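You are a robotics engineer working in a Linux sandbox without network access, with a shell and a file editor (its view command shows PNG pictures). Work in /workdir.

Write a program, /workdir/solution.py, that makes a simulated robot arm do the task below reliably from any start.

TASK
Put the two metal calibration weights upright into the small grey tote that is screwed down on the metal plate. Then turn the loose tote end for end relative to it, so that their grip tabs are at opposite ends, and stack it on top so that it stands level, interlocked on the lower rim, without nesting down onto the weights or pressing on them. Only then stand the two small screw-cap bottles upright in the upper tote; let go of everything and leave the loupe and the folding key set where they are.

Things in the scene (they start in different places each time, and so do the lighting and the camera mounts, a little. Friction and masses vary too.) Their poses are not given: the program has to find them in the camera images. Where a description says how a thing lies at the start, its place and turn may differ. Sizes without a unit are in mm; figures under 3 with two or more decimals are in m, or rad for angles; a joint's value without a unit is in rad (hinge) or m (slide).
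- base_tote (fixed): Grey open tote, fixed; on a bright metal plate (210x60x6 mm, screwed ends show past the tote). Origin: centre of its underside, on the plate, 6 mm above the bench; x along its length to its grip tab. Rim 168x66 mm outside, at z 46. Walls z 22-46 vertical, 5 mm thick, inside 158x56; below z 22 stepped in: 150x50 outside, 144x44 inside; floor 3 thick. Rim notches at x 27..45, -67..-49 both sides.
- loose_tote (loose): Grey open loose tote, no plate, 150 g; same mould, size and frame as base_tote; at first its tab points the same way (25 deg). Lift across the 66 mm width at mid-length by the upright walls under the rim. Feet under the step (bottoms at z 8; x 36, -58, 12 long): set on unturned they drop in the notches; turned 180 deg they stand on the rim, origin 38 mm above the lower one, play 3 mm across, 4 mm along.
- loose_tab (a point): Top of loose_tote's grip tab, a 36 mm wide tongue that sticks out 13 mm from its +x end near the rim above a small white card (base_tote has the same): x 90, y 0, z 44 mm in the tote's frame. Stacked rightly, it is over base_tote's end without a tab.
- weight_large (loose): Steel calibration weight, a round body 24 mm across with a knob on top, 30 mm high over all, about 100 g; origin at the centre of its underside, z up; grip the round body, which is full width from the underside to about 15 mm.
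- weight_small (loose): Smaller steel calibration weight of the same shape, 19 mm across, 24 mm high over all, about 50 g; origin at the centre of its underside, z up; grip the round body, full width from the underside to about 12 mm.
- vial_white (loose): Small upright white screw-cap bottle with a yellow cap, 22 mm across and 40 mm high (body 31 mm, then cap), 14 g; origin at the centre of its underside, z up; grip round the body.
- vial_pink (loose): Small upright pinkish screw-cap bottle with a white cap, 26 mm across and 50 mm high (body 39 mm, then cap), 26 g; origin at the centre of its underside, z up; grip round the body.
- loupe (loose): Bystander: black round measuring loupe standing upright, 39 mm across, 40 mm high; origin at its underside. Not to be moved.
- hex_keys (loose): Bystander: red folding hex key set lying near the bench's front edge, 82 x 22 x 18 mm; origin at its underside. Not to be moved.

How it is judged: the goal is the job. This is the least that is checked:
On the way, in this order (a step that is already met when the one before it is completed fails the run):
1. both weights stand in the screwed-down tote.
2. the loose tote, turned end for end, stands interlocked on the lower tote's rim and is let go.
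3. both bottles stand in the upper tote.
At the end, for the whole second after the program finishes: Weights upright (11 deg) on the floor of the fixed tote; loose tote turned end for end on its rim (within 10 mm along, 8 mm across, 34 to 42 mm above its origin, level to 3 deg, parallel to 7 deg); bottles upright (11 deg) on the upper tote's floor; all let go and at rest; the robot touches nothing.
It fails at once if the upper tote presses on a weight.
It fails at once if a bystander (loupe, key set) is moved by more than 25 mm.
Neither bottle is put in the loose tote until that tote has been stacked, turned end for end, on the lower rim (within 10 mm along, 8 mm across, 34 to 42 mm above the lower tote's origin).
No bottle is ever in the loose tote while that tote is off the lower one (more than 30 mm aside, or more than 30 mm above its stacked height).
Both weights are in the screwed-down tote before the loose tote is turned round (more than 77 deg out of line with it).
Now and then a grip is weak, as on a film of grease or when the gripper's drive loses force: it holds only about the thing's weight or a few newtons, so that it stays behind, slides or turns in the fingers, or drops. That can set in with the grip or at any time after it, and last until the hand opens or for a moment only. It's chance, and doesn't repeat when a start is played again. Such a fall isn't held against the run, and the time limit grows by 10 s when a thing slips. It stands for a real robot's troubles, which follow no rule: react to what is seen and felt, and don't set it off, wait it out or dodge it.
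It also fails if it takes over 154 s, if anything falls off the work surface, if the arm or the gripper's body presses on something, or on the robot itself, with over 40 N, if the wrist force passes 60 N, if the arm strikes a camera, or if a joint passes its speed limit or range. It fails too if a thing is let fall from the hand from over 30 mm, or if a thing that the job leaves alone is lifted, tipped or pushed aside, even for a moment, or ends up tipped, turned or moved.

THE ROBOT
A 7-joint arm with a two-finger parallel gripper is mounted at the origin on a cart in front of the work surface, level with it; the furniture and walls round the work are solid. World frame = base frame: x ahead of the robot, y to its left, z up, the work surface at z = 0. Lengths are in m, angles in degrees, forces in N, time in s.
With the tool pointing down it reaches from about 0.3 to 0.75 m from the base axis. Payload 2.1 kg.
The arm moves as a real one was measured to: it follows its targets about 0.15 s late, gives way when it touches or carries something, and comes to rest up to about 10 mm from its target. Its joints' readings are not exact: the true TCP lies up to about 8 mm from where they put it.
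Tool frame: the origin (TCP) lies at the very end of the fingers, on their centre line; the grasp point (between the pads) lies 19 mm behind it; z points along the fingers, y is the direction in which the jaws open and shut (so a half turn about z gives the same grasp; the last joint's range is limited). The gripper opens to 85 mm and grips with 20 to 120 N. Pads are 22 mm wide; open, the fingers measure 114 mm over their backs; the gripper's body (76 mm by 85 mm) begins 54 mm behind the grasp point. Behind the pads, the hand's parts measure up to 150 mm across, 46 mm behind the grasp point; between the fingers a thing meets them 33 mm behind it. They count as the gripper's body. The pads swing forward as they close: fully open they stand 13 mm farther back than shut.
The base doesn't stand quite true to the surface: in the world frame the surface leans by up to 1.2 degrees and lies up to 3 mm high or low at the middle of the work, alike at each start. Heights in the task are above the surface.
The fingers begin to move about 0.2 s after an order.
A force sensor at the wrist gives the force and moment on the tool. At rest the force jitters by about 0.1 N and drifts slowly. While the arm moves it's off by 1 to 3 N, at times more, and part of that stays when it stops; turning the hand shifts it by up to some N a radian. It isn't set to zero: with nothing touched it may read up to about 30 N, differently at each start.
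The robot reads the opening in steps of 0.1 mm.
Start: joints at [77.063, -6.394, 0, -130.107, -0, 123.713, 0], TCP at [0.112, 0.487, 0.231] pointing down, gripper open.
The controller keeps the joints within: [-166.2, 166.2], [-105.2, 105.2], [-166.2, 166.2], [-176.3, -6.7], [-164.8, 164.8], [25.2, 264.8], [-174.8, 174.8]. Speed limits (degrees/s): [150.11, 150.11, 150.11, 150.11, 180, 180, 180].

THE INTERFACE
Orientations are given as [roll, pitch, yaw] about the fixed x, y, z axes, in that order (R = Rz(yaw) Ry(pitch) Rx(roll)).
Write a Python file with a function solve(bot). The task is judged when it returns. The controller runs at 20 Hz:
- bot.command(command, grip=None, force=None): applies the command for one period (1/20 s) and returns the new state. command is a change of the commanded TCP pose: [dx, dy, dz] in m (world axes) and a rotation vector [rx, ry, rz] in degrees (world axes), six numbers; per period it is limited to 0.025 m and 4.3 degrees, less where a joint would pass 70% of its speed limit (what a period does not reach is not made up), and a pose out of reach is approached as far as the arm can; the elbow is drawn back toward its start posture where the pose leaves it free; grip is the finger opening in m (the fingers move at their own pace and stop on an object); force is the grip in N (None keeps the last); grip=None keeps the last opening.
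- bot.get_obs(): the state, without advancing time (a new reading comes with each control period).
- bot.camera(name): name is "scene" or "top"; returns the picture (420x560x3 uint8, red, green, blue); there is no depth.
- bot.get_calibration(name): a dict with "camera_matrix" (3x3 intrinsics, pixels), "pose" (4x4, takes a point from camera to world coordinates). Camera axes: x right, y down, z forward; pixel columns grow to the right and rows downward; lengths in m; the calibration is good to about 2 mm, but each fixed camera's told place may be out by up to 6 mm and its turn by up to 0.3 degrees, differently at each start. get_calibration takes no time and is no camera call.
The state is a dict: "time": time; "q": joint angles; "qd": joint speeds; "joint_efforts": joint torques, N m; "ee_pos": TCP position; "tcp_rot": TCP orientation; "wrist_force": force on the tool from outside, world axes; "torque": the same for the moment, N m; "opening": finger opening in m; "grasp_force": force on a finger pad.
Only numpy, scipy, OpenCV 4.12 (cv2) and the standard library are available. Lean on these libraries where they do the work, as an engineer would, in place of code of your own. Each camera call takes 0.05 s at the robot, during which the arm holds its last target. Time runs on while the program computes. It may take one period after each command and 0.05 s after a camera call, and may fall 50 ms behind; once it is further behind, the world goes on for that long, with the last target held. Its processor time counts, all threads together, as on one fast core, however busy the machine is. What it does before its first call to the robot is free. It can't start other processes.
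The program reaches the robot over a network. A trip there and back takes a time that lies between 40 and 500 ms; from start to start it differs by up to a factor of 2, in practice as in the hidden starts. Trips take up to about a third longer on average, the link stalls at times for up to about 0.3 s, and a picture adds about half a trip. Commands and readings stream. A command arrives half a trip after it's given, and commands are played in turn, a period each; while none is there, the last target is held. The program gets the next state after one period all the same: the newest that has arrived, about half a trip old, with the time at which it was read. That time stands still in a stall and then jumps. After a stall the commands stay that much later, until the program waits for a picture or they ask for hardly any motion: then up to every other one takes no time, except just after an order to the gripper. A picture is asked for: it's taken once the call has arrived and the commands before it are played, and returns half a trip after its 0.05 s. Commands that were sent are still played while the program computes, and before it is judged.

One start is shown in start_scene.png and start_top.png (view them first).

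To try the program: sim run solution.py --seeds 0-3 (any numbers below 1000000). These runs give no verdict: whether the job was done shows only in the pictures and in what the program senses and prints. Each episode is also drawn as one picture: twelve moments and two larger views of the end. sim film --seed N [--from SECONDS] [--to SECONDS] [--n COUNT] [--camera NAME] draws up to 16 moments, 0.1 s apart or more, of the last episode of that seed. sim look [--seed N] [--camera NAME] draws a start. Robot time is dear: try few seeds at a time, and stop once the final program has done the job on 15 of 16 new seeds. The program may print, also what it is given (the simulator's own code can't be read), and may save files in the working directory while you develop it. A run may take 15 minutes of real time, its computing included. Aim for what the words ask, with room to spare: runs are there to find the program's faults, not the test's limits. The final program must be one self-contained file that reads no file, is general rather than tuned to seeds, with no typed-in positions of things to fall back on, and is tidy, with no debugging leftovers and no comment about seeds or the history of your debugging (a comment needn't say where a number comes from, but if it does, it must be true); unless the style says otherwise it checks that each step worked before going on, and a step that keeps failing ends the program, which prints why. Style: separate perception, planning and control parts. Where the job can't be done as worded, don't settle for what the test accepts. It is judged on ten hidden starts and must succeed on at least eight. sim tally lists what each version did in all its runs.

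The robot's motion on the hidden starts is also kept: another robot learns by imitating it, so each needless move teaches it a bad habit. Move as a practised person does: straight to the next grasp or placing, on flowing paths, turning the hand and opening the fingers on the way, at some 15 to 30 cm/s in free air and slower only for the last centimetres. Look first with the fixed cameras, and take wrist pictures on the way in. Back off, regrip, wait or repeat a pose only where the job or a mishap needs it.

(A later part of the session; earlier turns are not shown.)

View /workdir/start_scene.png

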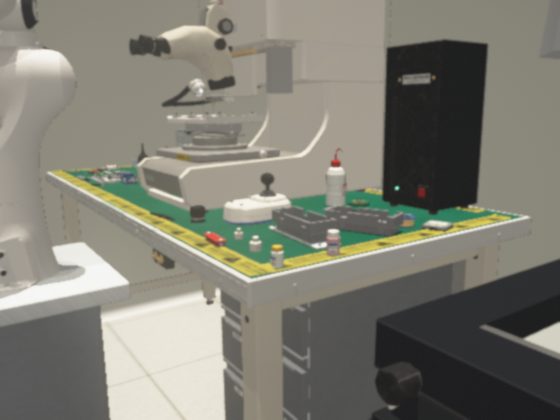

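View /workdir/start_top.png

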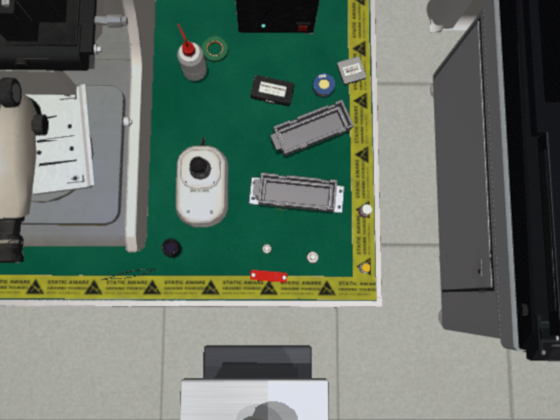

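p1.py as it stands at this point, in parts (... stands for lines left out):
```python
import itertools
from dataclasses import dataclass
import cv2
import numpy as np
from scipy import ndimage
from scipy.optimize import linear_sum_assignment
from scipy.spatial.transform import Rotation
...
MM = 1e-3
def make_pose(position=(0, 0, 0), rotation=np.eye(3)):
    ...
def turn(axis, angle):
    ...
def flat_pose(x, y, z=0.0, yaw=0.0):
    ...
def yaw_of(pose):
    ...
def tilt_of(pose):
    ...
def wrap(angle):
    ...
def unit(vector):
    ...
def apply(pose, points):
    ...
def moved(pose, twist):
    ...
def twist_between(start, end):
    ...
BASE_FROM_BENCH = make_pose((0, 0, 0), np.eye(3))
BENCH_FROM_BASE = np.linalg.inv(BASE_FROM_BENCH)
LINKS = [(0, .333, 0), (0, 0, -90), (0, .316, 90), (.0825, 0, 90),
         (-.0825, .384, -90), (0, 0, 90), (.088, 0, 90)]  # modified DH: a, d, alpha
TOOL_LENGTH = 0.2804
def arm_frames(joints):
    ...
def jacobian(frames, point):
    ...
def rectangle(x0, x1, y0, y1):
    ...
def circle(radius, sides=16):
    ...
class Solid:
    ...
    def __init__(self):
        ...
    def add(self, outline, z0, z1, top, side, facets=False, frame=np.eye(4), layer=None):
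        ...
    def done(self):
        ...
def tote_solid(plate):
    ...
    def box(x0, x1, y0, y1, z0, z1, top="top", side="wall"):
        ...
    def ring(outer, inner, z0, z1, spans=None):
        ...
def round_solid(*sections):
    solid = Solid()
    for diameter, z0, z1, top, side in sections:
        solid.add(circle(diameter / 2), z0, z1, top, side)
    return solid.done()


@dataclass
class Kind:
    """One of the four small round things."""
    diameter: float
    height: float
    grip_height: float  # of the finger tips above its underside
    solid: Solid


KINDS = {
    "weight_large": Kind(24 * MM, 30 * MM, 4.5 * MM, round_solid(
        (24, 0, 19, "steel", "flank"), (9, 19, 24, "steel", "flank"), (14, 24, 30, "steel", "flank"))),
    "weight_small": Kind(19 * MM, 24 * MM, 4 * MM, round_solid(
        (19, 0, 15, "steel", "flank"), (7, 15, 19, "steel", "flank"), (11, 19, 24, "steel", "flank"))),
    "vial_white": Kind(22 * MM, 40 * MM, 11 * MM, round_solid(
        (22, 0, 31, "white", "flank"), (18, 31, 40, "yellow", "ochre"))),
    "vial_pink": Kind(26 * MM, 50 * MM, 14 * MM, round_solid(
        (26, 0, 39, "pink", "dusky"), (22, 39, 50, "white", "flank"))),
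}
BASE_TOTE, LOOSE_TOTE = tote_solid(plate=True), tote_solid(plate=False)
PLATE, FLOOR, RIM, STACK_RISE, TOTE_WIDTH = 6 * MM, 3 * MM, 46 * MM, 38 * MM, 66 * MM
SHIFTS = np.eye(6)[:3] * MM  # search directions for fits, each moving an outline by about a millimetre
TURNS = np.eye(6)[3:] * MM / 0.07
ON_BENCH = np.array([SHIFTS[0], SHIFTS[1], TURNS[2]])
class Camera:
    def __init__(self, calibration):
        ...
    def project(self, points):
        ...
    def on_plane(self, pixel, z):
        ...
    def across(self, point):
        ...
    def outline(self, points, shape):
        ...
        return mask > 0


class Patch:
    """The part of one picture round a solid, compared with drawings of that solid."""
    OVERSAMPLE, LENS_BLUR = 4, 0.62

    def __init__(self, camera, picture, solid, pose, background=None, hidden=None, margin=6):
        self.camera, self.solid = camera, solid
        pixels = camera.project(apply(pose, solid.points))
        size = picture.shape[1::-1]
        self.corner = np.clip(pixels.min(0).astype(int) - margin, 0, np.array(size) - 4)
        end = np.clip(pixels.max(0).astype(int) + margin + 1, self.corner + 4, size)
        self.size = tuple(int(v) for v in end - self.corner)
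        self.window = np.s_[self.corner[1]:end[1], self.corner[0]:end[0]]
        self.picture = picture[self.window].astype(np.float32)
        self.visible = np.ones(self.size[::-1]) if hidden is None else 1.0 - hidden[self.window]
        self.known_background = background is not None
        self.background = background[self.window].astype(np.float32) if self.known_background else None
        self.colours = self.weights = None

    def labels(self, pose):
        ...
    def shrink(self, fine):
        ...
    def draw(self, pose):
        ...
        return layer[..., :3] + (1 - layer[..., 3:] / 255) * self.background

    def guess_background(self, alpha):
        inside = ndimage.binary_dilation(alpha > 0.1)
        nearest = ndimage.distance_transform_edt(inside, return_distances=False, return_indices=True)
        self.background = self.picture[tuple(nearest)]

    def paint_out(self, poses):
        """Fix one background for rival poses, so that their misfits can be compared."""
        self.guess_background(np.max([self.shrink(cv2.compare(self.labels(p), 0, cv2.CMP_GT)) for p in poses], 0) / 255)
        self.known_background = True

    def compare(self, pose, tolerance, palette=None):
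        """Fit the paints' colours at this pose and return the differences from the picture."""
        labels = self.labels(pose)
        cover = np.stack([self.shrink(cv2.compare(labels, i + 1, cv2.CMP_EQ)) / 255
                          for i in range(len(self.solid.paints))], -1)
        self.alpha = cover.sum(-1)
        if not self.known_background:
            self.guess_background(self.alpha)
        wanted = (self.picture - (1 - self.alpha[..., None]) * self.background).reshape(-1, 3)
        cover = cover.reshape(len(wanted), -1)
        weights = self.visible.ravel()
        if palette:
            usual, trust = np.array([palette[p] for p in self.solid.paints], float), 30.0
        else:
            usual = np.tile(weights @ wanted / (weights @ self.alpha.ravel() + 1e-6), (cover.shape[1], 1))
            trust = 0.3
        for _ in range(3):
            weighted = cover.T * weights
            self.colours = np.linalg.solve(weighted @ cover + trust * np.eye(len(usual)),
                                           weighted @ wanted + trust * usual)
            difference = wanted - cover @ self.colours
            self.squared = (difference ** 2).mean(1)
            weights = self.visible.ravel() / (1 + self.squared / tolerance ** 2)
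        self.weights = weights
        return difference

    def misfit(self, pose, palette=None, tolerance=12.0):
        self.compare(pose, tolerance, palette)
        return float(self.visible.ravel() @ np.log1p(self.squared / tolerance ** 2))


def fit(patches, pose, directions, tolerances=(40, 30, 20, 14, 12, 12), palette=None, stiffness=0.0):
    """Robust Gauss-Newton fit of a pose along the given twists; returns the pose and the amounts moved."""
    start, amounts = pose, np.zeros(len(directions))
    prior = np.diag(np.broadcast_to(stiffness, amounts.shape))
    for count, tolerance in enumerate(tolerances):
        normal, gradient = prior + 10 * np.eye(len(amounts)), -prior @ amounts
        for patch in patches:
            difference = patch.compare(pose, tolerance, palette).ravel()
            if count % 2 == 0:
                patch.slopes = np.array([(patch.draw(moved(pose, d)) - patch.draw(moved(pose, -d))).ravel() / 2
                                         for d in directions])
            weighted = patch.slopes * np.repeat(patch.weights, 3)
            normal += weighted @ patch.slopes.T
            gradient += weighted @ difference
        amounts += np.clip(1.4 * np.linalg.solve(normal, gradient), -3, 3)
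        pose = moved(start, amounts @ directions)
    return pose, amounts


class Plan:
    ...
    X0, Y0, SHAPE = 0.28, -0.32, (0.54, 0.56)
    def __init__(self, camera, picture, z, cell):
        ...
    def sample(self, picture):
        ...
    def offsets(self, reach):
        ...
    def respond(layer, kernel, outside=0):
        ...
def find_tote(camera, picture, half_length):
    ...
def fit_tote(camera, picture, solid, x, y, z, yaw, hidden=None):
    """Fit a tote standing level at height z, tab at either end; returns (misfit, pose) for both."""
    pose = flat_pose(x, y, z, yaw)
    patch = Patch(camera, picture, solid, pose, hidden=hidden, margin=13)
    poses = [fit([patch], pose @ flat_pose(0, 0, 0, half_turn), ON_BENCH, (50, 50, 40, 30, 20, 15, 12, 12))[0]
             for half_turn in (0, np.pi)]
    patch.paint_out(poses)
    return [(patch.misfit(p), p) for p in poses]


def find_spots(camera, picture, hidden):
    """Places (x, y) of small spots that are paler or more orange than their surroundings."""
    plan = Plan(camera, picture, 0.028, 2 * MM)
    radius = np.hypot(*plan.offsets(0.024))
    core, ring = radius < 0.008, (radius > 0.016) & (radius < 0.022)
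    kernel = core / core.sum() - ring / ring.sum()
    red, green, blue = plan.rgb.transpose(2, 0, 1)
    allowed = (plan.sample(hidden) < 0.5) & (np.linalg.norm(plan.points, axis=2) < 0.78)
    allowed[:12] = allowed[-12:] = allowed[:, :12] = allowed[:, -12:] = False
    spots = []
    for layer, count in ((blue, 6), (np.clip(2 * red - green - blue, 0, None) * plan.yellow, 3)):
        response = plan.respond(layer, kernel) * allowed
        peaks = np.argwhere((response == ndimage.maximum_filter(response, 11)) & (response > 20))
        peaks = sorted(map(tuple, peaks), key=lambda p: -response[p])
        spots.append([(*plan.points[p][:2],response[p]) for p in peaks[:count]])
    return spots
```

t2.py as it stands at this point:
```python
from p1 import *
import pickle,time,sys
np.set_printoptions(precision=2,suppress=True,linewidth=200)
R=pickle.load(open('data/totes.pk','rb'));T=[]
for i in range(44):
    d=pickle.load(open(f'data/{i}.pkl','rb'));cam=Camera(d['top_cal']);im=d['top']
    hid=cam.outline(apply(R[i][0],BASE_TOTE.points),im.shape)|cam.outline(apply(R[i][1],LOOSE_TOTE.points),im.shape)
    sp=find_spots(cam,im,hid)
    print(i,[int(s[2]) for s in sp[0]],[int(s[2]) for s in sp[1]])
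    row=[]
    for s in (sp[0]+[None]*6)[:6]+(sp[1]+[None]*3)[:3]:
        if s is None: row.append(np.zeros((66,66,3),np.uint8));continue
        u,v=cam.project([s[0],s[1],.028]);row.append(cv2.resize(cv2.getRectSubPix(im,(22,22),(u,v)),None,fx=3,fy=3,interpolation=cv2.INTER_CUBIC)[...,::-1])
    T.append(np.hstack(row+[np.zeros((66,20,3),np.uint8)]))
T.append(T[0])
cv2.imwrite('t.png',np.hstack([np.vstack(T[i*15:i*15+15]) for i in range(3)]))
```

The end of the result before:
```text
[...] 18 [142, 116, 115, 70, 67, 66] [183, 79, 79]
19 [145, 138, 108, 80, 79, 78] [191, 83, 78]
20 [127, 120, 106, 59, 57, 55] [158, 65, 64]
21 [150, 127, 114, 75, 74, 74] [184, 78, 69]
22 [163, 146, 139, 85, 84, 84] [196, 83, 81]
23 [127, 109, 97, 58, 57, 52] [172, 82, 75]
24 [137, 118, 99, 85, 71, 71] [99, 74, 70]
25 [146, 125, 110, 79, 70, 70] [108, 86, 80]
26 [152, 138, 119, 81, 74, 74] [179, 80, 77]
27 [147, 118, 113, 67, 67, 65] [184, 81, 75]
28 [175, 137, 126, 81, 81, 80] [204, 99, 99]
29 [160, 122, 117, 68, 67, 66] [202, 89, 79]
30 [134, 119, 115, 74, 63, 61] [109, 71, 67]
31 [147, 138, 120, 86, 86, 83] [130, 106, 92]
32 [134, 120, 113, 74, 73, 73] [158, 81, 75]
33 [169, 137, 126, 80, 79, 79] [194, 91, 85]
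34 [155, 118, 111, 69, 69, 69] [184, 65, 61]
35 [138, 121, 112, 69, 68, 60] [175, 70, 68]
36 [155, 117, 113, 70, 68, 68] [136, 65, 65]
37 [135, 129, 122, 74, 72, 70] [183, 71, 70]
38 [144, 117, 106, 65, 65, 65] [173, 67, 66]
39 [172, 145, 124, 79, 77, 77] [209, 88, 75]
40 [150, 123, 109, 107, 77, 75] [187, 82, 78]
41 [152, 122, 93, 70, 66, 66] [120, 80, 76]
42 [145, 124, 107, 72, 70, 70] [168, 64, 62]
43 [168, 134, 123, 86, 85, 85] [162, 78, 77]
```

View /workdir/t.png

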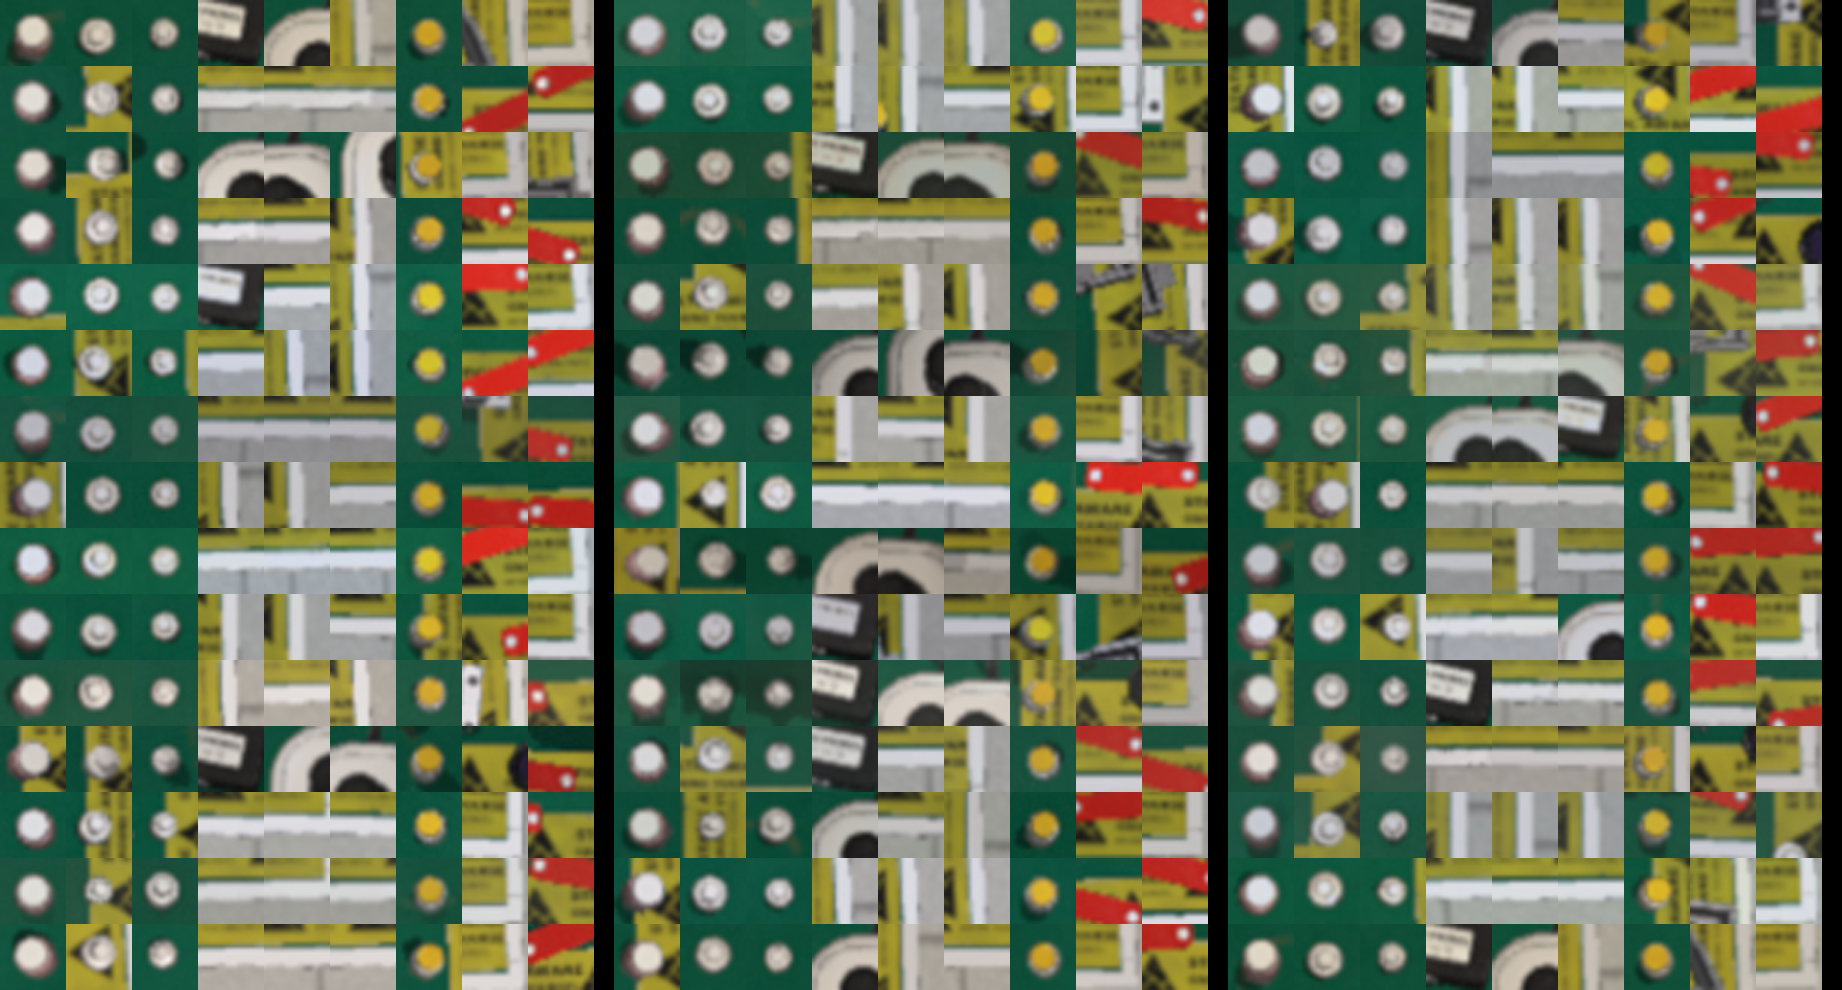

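```bash
cd /workdir; python3 - <<'E'
s=open('p1.py').read()
s=s[:s.index('def find_spots')]+'''def find_spots(camera, picture, hidden):
    """Places (x, y) of small spots that are paler, and of those more orange, than all round them."""
    plan = Plan(camera, picture, 0.030, 2 * MM)
    dx, dy = plan.offsets(0.024)
    core = np.hypot(dx, dy) < 0.008
    around = [np.hypot(dx - 0.019 * np.cos(a), dy - 0.019 * np.sin(a)) < 0.005 for a in np.arange(8) * np.pi / 4]
    red, green, blue = plan.rgb.transpose(2, 0, 1)
    orange = np.clip(2 * red - green - blue, 0, None) * plan.yellow * (green > 0.6 * red)
    allowed = (plan.sample(hidden) < 0.5) & (np.linalg.norm(plan.points, axis=2) < 0.78)
    spots = []
    for layer in (blue, orange):
        contrast = np.sort([plan.respond(layer, core / core.sum() - a / a.sum(), outside=255) for a in around], 0)
        response = contrast[:2].mean(0) * allowed
        peaks = np.argwhere((response == ndimage.maximum_filter(response, 11)) & (response > 25))
        spots.append([(*plan.points[p][:2],response[p]) for p in sorted(map(tuple, peaks), key=lambda p: -response[p])])
    return spots
'''
open('p1.py','w').write(s)
E
export OPENBLAS_NUM_THREADS=1; python3 t2.py | paste - - 
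cat > t3.py <<'E'
from p1 import *
import pickle,time,sys
np.set_printoptions(precision=2,suppress=True,linewidth=200)
R=pickle.load(open('data/totes.pk','rb'));T=[];C={}
for i in (0,4,6,8,10,12,15,17,18,19,26,27,29,32,34,38):
    d=pickle.load(open(f'data/{i}.pkl','rb'));cam=Camera(d['top_cal']);im=d['top'];sc=Camera(d['scene_cal'])
    hid=cam.outline(apply(R[i][0],BASE_TOTE.points),im.shape)|cam.outline(apply(R[i][1],LOOSE_TOTE.points),im.shape)
    sp=find_spots(cam,im,hid);row=[]
    for s,k in zip(sp[0][:3]+sp[1][:1],('vial_pink','weight_large','weight_small','vial_white')):
        S=KINDS[k].solid;P=flat_pose(*s[:2]);p=Patch(cam,im,S,P);P,_=fit([p],P,SHIFTS[:2]);p.compare(P,12)
        for n,c in zip(S.paints,p.colours): C.setdefault((k,n),[]).append(c)
        r,dn,_=sc.across(P[:3,3]);q=Patch(sc,d['scene'],S,P,margin=8);Q,a=fit([q],P,np.c_[[r,dn],np.zeros((2,3))]*MM,(60,50,40,40,30,20,14,12))
        row+=[cv2.resize(x,(110,110 ),interpolation=cv2.INTER_NEAREST)[...,::-1] for x in(p.picture,p.draw(P),q.picture,q.draw(Q))]
        print(a,end='')
    print();T.append(np.hstack(row))
for k,v in C.items(): print(k,np.median(v,0),np.std(v,0))
cv2.imwrite('t.png',np.vstack(T))
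E
python3 t3.py 2>&1 | grep -v WARN
```

View /workdir/t.png

```text
0 [135, 111, 102, 32, 29] [199, 60, 39, 38, 37, 36, 31, 27]	1 [146, 128, 119, 39, 36] [192, 63, 39, 37, 36, 35, 35, 32, 31]
2 [142, 125, 117, 35, 34, 29] [75, 42, 38, 38, 37, 36, 35, 28, 27]	3 [158, 131, 128, 54, 44, 26] [199, 44, 35, 34, 34, 33, 33, 30]
4 [151, 135, 133, 36, 33] [185, 35, 32, 32, 31, 30, 29]	5 [158, 133, 121, 37, 32, 29] [174, 34, 31, 31, 30, 29, 29, 25]
6 [122, 106, 104, 40, 29] [151, 36, 28, 28, 27, 26]	7 [128, 113, 110, 42, 36] [187, 34, 32, 31, 30, 29, 29, 28, 26]
8 [166, 131, 131, 38, 33, 27] [185, 31, 30, 30, 30, 29]	9 [157, 124, 118, 46, 36, 30] [106, 45, 35, 34, 32, 32, 30, 27, 27]
10 [145, 124, 119, 39, 36, 27] [196, 58, 38, 38, 37, 36, 35, 35, 33, 29]	11 [136, 117, 104, 40, 26] [180, 55, 42, 34, 33, 29]
12 [158, 124, 123, 38, 38, 26] [207, 35, 34, 33, 32, 32, 28, 25]	13 [149, 113, 112, 43, 37, 28] [180, 33, 33, 33, 30, 28]
14 [143, 121, 109, 33, 29, 27] [140, 41, 40, 38, 37, 33, 30]	15 [138, 120, 114, 44, 26, 25] [160, 33, 33, 32, 32, 30, 30, 27]
16 [157, 128, 127, 33, 32, 28] [100, 33, 31, 31, 30, 27]	17 [129, 101, 91, 34, 29] [189, 35, 31, 29, 29, 28, 27, 25]
18 [137, 112, 112, 33, 30, 28] [183, 37, 34, 33, 33, 33, 31, 30]	19 [141, 124, 107, 41, 33, 25] [191, 55, 39, 34, 32, 32, 31, 30, 28, 26, 25]
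20 [114, 113, 102, 27, 25] [158, 31, 30, 28, 28, 28, 25, 25]	21 [144, 123, 114, 34, 26] [184, 32, 32, 32]
22 [158, 136, 123, 40, 36, 25] [197, 34, 32, 32, 32, 32, 29, 28]	23 [113, 103, 93, 36, 26] [172, 35, 33, 32, 32, 28, 26]
24 [130, 115, 98, 25] [56, 38, 30, 29, 29, 28, 25]	25 [142, 116, 107, 29, 26] [85, 53, 43, 37, 37, 36, 35, 31, 30]
26 [149, 127, 115, 41, 34] [179, 34, 33, 32, 32, 32, 31, 30, 27, 25]	27 [139, 116, 109, 29, 28] [185, 33, 31, 30, 30, 30, 27]
28 [161, 133, 123, 52, 35, 27] [203, 49, 37, 35, 35, 33, 30, 27, 26]	29 [147, 120, 116, 34, 34] [201, 37, 36, 36, 28, 27]
30 [126, 113, 110, 28] [65, 41, 31, 31, 30, 30, 27]	31 [135, 117, 79, 42, 33, 27] [105, 46, 46, 34, 32, 31, 30, 27]
32 [130, 115, 111, 43, 27, 25] [157, 37, 30, 28, 27, 27, 27]	33 [151, 130, 123, 50, 29, 25, 25] [195, 58, 48, 35, 33, 31, 29, 28]
34 [150, 115, 106, 40, 34] [184, 31, 31, 30, 29, 25]	35 [131, 117, 105, 37, 33] [176, 41, 36, 33, 32, 31, 30, 30, 28, 25]
36 [150, 114, 112, 34, 31] [113, 34, 32, 29, 28, 28, 25]	37 [127, 121, 71, 31, 30] [182, 34, 32, 30, 30, 28]
38 [137, 116, 105, 30, 29] [174, 32, 30, 29, 28, 27]	39 [158, 142, 78, 42, 40, 29] [209, 33, 32, 31, 30]
40 [144, 121, 109, 43, 29] [186, 50, 35, 33, 33, 30, 30, 27]	41 [148, 115, 92, 35, 32] [87, 39, 38, 37, 34, 34, 34, 26]
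42 [141, 114, 105, 39, 30] [168, 32, 31, 31, 29, 28, 25, 25]	43 [164, 130, 120, 40, 40, 32, 25] [126, 34, 34, 32, 31, 30, 30, 25]
[ 9.   -2.29][ 7.59 -3.34][-3.73 -0.22][ 8.3 -0.8]
[ 1.04 -1.52][-0.15 -4.28][-0.12 -3.28][ 1.32 -0.24]
[-3.83 -7.17][-3.93 -5.34][-0.3  0.6][-2.88 -5.37]
[ 2.01 -4.54][ 3.42 -1.49][0.43 0.46][0.48 1.32]
[ 1.64 -6.98][1.16 0.7 ][0.21 0.9 ][ 1.77 -4.18]
[1.53 1.03][ 3.   -0.21][ 2.56 -1.53][-0.2   1.82]
[ 4.55 -4.19][ 5.17 -3.9 ][ 5.4  -3.51][ 4.89 -4.64]
[ 2.99 -6.31][ 3.28 -5.54][ 2.89 -2.19][ 2.6  -6.27]
[ 4.46 -2.12][ 6.44 -1.82][ 6.19 -2.07][ 5.21 -2.67]
[-6.41  0.44][-6.03 -1.78][-6.97  1.04][-6.83 -1.  ]
[ 0.28 -0.44][ 1.64 -4.24][ 1.06 -3.44][-0.34 -2.88]
[-4.08 -0.95][-2.68 -2.26][-6.01 -1.8 ][-5.95 -2.6 ]
[ 6.64 -6.96][-1.13  2.62][-0.54  6.86][ 6.93 -2.79]
[1.14 1.97][1.92 1.92][ 1.26 -0.27][1.78 3.38]
[-3.11 -5.07][-1.06 -1.69][0.47 1.02][-3.2 -1.2]
[1.11 3.61][-0.04 -0.33][1.71 2.27][-0.23  0.88]
('vial_pink', 'dusky') [97.05 75.57 75.41] [16.56  9.76  9.56]
('vial_pink', 'pink') [130.14  87.21  89.38] [14.99 10.19 11.65]
('vial_pink', 'flank') [120.32 128.19 122.27] [16.33 18.28 18.85]
('vial_pink', 'white') [208.45 207.1  202.69] [13.61 11.91 13.83]
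('weight_large', 'flank') [95.05 79.62 73.07] [42.71 16.18 24.54]
('weight_large', 'steel') [184.98 180.04 173.95] [15.17 14.27 17.42]
('weight_small', 'flank') [134.16  94.85 104.12] [40.57 32.19 36.52]
('weight_small', 'steel') [188.1  180.4  175.49] [12.13 13.99 16.57]
('vial_white', 'flank') [117.28 105.24  99.48] [26.42 19.58 18.54]
('vial_white', 'white') [147.07 117.44 126.42] [16.91 13.76 18.99]
('vial_white', 'ochre') [134.41 130.42  75.89] [18.12 16.91 22.73]
('vial_white', 'yellow') [200.53 160.75  43.83] [10.61 14.26  4.88]
```

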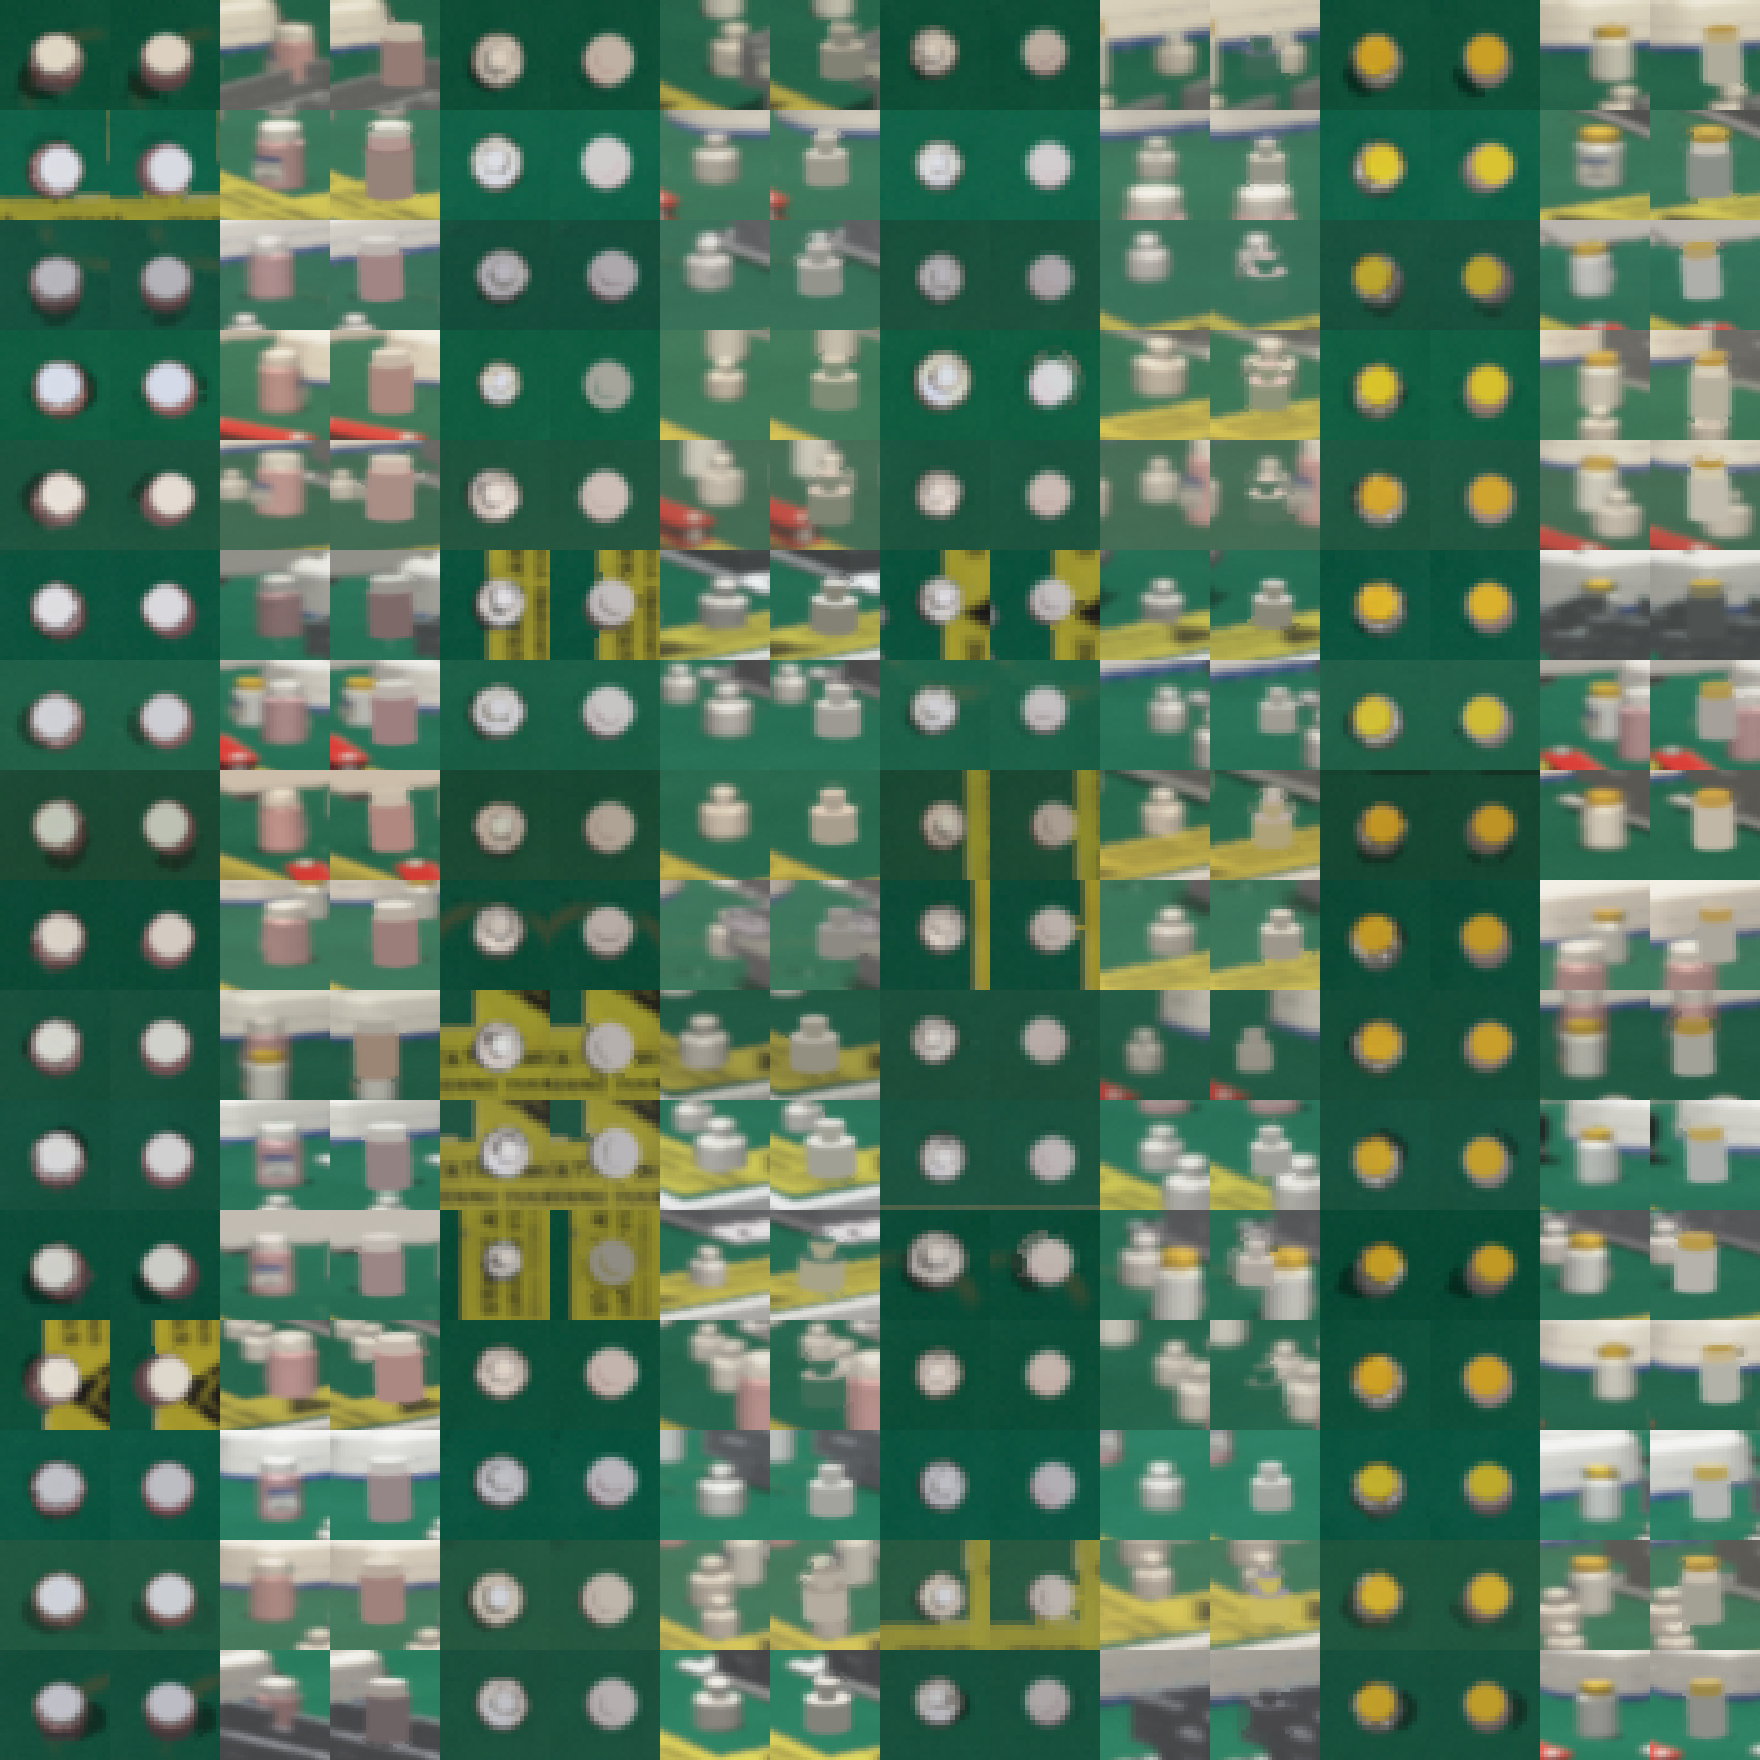

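```bash
cd /workdir; python3 - <<'E'
s=open('p1.py').read()
s=s.replace("[(*plan.points[p][:2],response[p]) for","[plan.points[p][:2] for").replace("(response > 25)","(response > 40)")
s=s.replace("(24, 0, 19,","(23.5, 0, 18,").replace("(9, 19, 24,","(9, 18, 23,").replace("(14, 24, 30","(14, 23, 30").replace("(19, 0, 15,","(18.5, 0, 14.5,").replace("(7, 15, 19","(7, 14.5, 18.5").replace("(11, 19, 24","(11, 18.5, 24")
s=s.replace("(22, 0, 31","(21.5, 0, 31").replace("(26, 0, 39","(25.5, 0, 39")
s=s.replace("usual, trust = np.array([palette[p] for p in self.solid.paints], float), 30.0","usual, trust = np.array([palette[p] for p in self.solid.paints], float), 100.0")
s+='''

# Colours as shares of a white cap's or of polished steel's, which look much alike from above.
TINTS = {"steel": (.93, .91, .9), "white": (1, 1, 1), "flank": (.6, .58, .57), "pink": (.66, .46, .47),
         "dusky": (.5, .37, .37), "yellow": (.97, .78, .21), "ochre": (.7, .55, .2)}


def find_things(camera, picture, hidden):
    """Poses of the four round things, by name."""
    pale, orange = find_spots(camera, picture, hidden)
    pale, orange = pale[:3], orange[:1]
    whites = [cv2.getRectSubPix(picture, (5, 5), tuple(camera.project([*spot, 0.03]))).mean((0, 1)) for spot in pale]
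    names = ["weight_large", "weight_small", "vial_pink"]

    def fit_spot(spot, white, names):
        palette = {paint: white * tint for paint, tint in TINTS.items()}
        start = flat_pose(*spot)
        patches = [Patch(camera, picture, KINDS[n].solid, start, frame=KINDS["vial_pink"].solid) for n in names]
        poses = [fit([patch], start, SHIFTS[:2], (50, 40, 30, 20), palette)[0] for patch in patches]
        paint_out(patches, poses)
        return poses, [patch.misfit(pose, palette, 25) for patch, pose in zip(patches, poses)]

    poses, misfits = zip(*(fit_spot(spot, white, names) for spot, white in zip(pale, whites)))
    found = {names[k]: poses[i][k] for i, k in zip(*linear_sum_assignment(misfits))}
    m=np.array(misfits);c=sorted(m[range(3),list(p)].sum() for p in itertools.permutations(range(3)));print('margin',round(c[1]-c[0]),round(c[0]),end=' ')
    found["vial_white"] = fit_spot(orange[0], np.mean(whites, 0), ["vial_white"])[0][0]
    return found


def side_view_shift(camera, picture, placed, reach=8, only=None):
    """Pixels by which the things, known from above, appear shifted in the side picture."""
    def features(rgb):
        red, green, blue = np.log(rgb + 20).transpose(2, 0, 1)
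        layers = [np.clip(green - red, 0, None), np.clip(red - blue, 0, None) / 2, green / 4]
        return np.dstack([cv2.Sobel(layer, cv2.CV_32F, *order) for layer in layers for order in ((1, 0), (0, 1))])

    drawing = cv2.medianBlur(picture, 21).astype(np.float32)
    drawing[:] = (45, 120, 88)
    mask=np.zeros(picture.shape[:2])
    for solid, pose in sorted(placed, key=lambda item: -np.linalg.norm(item[1][:3, 3] - camera.position)):
        patch = Patch(camera, picture, solid, pose, background=drawing)
        patch.colours = np.array([SIDE_COLOURS.get(paint, (95, 95, 95)) for paint in solid.paints])
        drawing[patch.window] = patch.draw(pose)
        if only is None or pose is only: mask[patch.window]=1
    rows, cols = np.nonzero(mask)
    r0, r1, c0, c1 = rows.min(), rows.max(), cols.min(), cols.max()
    wanted = features(drawing[r0:r1, c0:c1])
    seen = features(picture[r0 - reach:r1 + reach, c0 - reach:c1 + reach].astype(np.float32))
    score = sum(cv2.matchTemplate(seen[..., k], wanted[..., k], cv2.TM_CCORR) for k in range(6))
    fine = ndimage.zoom(score, (16 * reach + 1) / (2 * reach + 1), order=3, mode="nearest")
    return np.array(np.unravel_index(fine.argmax(), fine.shape))[::-1] / 8 - reach, drawing


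SIDE_COLOURS = {"steel": (220, 220, 215), "white": (220, 220, 215), "flank": (175, 175, 170), "pink": (200, 160, 160),
                "dusky": (170, 130, 130), "yellow": (220, 180, 60), "ochre": (190, 150, 50), "top": (120, 120, 120),
                "plate_a": (220, 220, 220), "plate_b": (220, 220, 220), "plate_edge": (160, 160, 160)}
'''
a=s.index('    def paint_out');b=s.index('    def compare')
s=s[:a]+s[b:]
s=s.replace('''def fit(patches''','''def paint_out(patches, poses):
    """Give rival fits in the same window one background, so that their misfits can be compared."""
    alpha = np.max([p.shrink(cv2.compare(p.labels(pose), 0, cv2.CMP_GT)) for p, pose in zip(patches, poses)], 0) / 255
    for patch in patches:
        patch.guess_background(alpha)
        patch.known_background = True


def fit(patches''').replace("patch.paint_out(poses)","paint_out([patch] * 2, poses)").replace("hidden=None, margin=6)","hidden=None, margin=6, frame=None)").replace("pixels = camera.project(apply(pose, solid.points))\n        size","pixels = camera.project(apply(pose, (frame or solid).points))\n        size")
open('p1.py','w').write(s)
E
cat > t3.py <<'E'
from p1 import *
import pickle,time,sys
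np.set_printoptions(precision=2,suppress=True,linewidth=200)
R=pickle.load(open('data/totes.pk','rb'));T=[];rows=[];V=[]
for i in range(44):
    d=pickle.load(open(f'data/{i}.pkl','rb'));cam=Camera(d['top_cal']);im=d['top'];sc=Camera(d['scene_cal'])
    hid=cam.outline(apply(R[i][0],BASE_TOTE.points),im.shape)|cam.outline(apply(R[i][1],LOOSE_TOTE.points),im.shape)
    t=time.time();f=find_things(cam,im,hid);t1=time.time()
    placed=[(KINDS[k].solid,P) for k,P in f.items()]+[(BASE_TOTE,R[i][0]),(LOOSE_TOTE,R[i][1])]
    sh,dr=side_view_shift(sc,d['scene'],placed)
    print(i,'%.2f %.2f'%(t1-t,time.time()-t1),sh,end=' | ')
    sc.matrix[:2,2]+=np.round(sh)
    for j,(S,P) in enumerate(placed):
        s2,dr=side_view_shift(sc,d['scene'],placed,3,P);s2=s2+np.round(sh);print(s2-sh,end='')
        rows.append((i,j,*P[:2,3],*(s2*np.linalg.norm(P[:3,3]-sc.position)/504*1000)))
    print()
    T.append(np.vstack([d['scene'][195:285,190:420],dr[195:285,190:420]])[...,::-1])
T.append(T[0]);cv2.imwrite('t.png',np.vstack([np.hstack(T[i*9:i*9+9]) for i in range(5)]))
A=np.array(rows);from scipy.optimize import least_squares
for col in (4,5):
    X=np.c_[A[:,2]-.5,A[:,3]+.07,np.eye(6)[A[:,1].astype(int)][:,1:],np.eye(44)[A[:,0].astype(int)]]
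    r=least_squares(lambda p:X@p-A[:,col],np.zeros(X.shape[1]),loss='soft_l1',f_scale=.7)
    print(r.x[:7],r.x[7:].mean(),r.x[7:].std(),np.median(abs(r.fun)))
E
export OPENBLAS_NUM_THREADS=1;python3 t3.py 2>&1 | grep -v WARN
```

View /workdir/t.png

```text
margin 71 98 0 0.14 0.02 [ 4.25 -1.  ] | [-0.12 -0.62][-0.38 -1.25][-0.5  -0.25][-0.5 -0.5][0.75 0.62][ 0.12 -0.88]
margin 85 111 1 0.13 0.02 [-0.38 -3.5 ] | [-0.25 -0.38][-0.75 -2.25][-0.5  0. ][-0.12 -0.5 ][-0.12 -0.5 ][0.38 0.88]
margin 75 163 2 0.14 0.02 [-4.   -1.75] | [0.25 0.  ][-0.25 -1.5 ][ 0.38 -0.5 ][-1.25 -1.5 ][0.   0.25][0.5  0.62]
margin 44 184 3 0.14 0.02 [-2.75 -1.12] | [0.   0.12][-0.88 -1.75][ 0.38 -0.75][-0.88 -0.62][-0.25  0.  ][0.12 0.75]
margin 44 127 4 0.14 0.02 [ 0.25 -2.5 ] | [ 0.38 -2.5 ][-0.25 -0.12][-0.12 -0.88][ 0.   -1.25][0.25 0.38][0.12 0.62]
margin 67 195 5 0.13 0.02 [ 0.  -1.5] | [-0.25 -1.12][-0.12 -2.62][ 0.12 -2.25][0.  0.5][0.12 0.38][0.25 0.  ]
margin 58 71 6 0.14 0.02 [-1.88 -3.5 ] | [ 0.   -0.12][-0.38 -0.25][-0.5  -1.88][0.62 0.75][-0.25  0.25][0.88 2.5 ]
margin 69 135 7 0.13 0.02 [-1.12  0.12] | [-1.   -2.38][ 0.   -1.25][-0.5 -2.5][-0.25 -1.25][0.62 0.62][0.5  0.25]
margin 91 119 8 0.13 0.02 [ 0.5  -2.25] | [0.25 0.12][ 0.12 -1.12][-0.5  -1.62][-0.12 -0.12][0.   0.12][-0.12  0.38]
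margin 82 127 9 0.13 0.02 [-4.25 -2.75] | [-1.   -1.38][-0.12 -1.75][-0.25 -0.62][-1.38 -1.62][0.88 0.75][ 0.   -0.38]
margin 66 90 10 0.13 0.02 [ 1.12 -3.75] | [-0.25 -0.88][-0.25 -1.88][-0.62 -1.  ][-0.38 -0.62][0.38 0.25][0.38 1.38]
margin 98 154 11 0.13 0.02 [0.75 0.  ] | [ 0.   -2.88][-0.62 -1.75][0.25 1.  ][-0.38 -0.5 ][ 0.   -1.38][0.12 0.62]
margin 113 163 12 0.13 0.02 [ 1.   -0.25] | [-0.62  0.5 ][-0.12 -0.12][ 0.12 -1.38][-0.5   0.38][0.12 0.5 ][ 0.12 -0.12]
margin 72 116 13 0.13 0.02 [-2.38 -2.12] | [0.   0.12][-0.62 -1.62][-0.12  0.5 ][-0.12  0.25][0.62 1.12][-0.12 -0.5 ]
margin 77 199 14 0.13 0.02 [-0.25 -2.88] | [ 0.   -0.38][-0.12 -0.25][-1.12 -2.12][-0.75 -2.  ][0.38 1.12][-0.25 -0.75]
margin 62 102 15 0.14 0.02 [ 2.5  -1.38] | [-0.38 -0.5 ][-0.12 -0.62][-0.25 -0.25][-1.   -0.38][0.25 0.  ][0.75 0.75]
margin 43 138 16 0.14 0.03 [ 0.38 -2.38] | [-0.5  -2.62][ 0.25 -1.12][ 0.62 -0.75][-0.12 -2.62][0.12 0.62][0. 0.]
margin 40 91 17 0.14 0.02 [ 1.38 -2.38] | [-0.12  0.  ][ 0.38 -1.62][-0.25 -0.88][-0.38  0.  ][0. 0.][0.38 1.38]
margin 93 139 18 0.14 0.02 [ 2.88 -0.25] | [-0.62 -1.25][-0.12 -0.12][ 0.25 -1.62][ 0.   -0.12][0.12 0.5 ][0.38 0.12]
margin 61 123 19 0.14 0.03 [-2.5   1.38] | [-0.62  0.12][-0.75 -3.12][-0.5  -0.62][-0.62 -0.88][1.   0.88][0.75 0.  ]
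margin 91 134 20 0.14 0.02 [-0.38 -2.88] | [0.12 0.38][-0.38 -0.62][0.25 0.12][-1.25 -1.62][0.25 0.62][-0.88 -1.  ]
margin 58 114 21 0.13 0.03 [-1.   -5.12] | [-0.12  0.5 ][-0.62 -1.38][-0.5  -0.88][-0.38  0.  ][0.38 0.25][ 1.   -0.12]
margin 65 228 22 0.13 0.02 [-1.62  0.12] | [-0.38 -2.38][-0.12 -1.  ][-0.25 -3.12][0.75 0.  ][0.25 1.38][ 0.38 -0.12]
margin 48 120 23 0.13 0.02 [-1.88 -2.75] | [-0.38 -1.88][ 0.   -2.12][-0.25  0.  ][ 0.   -0.25][0.25 0.38][0.38 0.88]
margin 34 92 24 0.13 0.02 [1.38 1.75] | [-0.25 -1.12][-0.5  -0.62][-0.38 -1.  ][-1.75 -1.5 ][0.5  0.62][0.38 0.  ]
margin 72 112 25 0.13 0.02 [2.38 0.12] | [-0.38  0.  ][ 0.12 -0.5 ][-1.38 -0.75][-0.62 -1.25][0.25 0.  ][0.75 0.75]
margin 44 140 26 0.13 0.02 [ 0.12 -0.5 ] | [ 0.12 -0.62][ 0.75 -2.5 ][ 0.38 -1.5 ][-0.12  0.  ][0.38 0.25][-0.25  0.5 ]
margin 91 160 27 0.13 0.02 [-2.38  0.12] | [ 0.5  -0.38][-1.5  -1.12][-0.88 -0.12][-0.88 -0.75][-0.12  0.25][-0.5  -1.88]
margin 88 141 28 0.13 0.02 [ 0.62 -0.25] | [-0.62 -1.62][-0.38 -1.5 ][ 0.12 -1.12][-0.12 -1.  ][0.5 0.5][1.25 1.62]
margin 59 122 29 0.14 0.03 [ 5.   -2.25] | [-0.62 -1.5 ][-1.25 -1.38][-0.5  -0.75][-0.75  0.38][ 0.12 -0.12][0.75 1.  ]
margin 57 184 30 0.14 0.03 [ 2.5  -1.75] | [-0.5 -0.5][-1.5  -1.88][ 0.38 -0.5 ][-1.   -3.25][0.25 0.  ][0.25 1.38]
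margin 86 213 31 0.15 0.02 [-3.88 -1.88] | [ 0.25 -0.25][-0.12 -0.12][-0.25 -1.88][-0.5  -2.25][0.5 0.5][ 0.   -0.38]
margin 62 94 32 0.14 0.02 [0.88 1.25] | [-0.38 -0.5 ][ 0.   -0.25][-0.25 -1.62][-0.12  0.88][0.75 1.5 ][0.25 0.12]
margin 72 129 33 0.14 0.03 [ 2.   -1.25] | [-0.38 -1.38][ 0.   -1.25][ 0.12 -0.5 ][ 0.12 -0.38][0.25 0.38][ 0.12 -0.25]
margin 51 138 34 0.13 0.02 [-1.62 -2.75] | [ 0.12 -0.12][ 0.   -1.75][ 0.12 -2.12][ 0. -1.][ 0.   -0.38][0.  1.5]
margin 76 128 35 0.13 0.02 [ 2.38 -0.12] | [0. 0.][-0.12  0.75][-0.38 -0.12][0. 0.][0.12 0.5 ][-0.12 -0.88]
margin 58 81 36 0.13 0.02 [ 1.25 -3.88] | [0.62 2.88][-1.   -1.88][ 0.12 -0.12][-1.25 -1.75][-0.12 -0.5 ][0.12 0.75]
margin 83 125 37 0.13 0.02 [-0.25  1.25] | [-0.5  -1.38][-0.62 -1.25][-0.62 -1.5 ][0.75 0.12][-0.12  0.38][-0.12 -0.12]
margin 51 92 38 0.13 0.02 [0.38 0.5 ] | [0.38 0.25][-0.5  -1.12][0.25 1.25][-0.5   0.25][-0.25 -0.5 ][0.38 0.75]
margin 90 261 39 0.13 0.02 [ 1.5  -2.38] | [-0.38  0.  ][ 0.  -0.5][-0.62 -2.25][0.62 0.62][-0.12  0.62][ 0.12 -1.  ]
margin 69 110 40 0.13 0.02 [ 0.5  -6.75] | [-0.38 -0.38][ 0.25 -1.38][ 0.25 -1.  ][0.25 0.75][-0.12  2.12][-0.25  0.5 ]
margin 54 94 41 0.13 0.02 [ 2.5 -4. ] | [0.25 0.12][ 0.75 -1.62][2.   2.75][-0.62 -1.12][-0.12  0.12][0.75 3.  ]
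margin 62 98 42 0.13 0.02 [-0.5  -0.75] | [0.38 0.12][ 0.25 -3.25][ 0.5 -1. ][-0.62 -0.75][0.25 0.12][-0.12  0.5 ]
margin 57 168 43 0.13 0.03 [ 0.25 -5.25] | [-0.38 -0.88][ 0.38 -0.38][-0.5  -2.75][-0.88 -1.38][-0.12  0.25][0.88 0.75]
[ 3.19  4.12  0.33  0.3  -0.2   0.53  0.74] -0.08584617154127398 4.460168464756428 0.46387363692382944
[15.21  8.52 -0.3  -0.44  0.11 -0.12  0.18] -4.323156367674297 3.8683191578312557 0.43721755942085994
```

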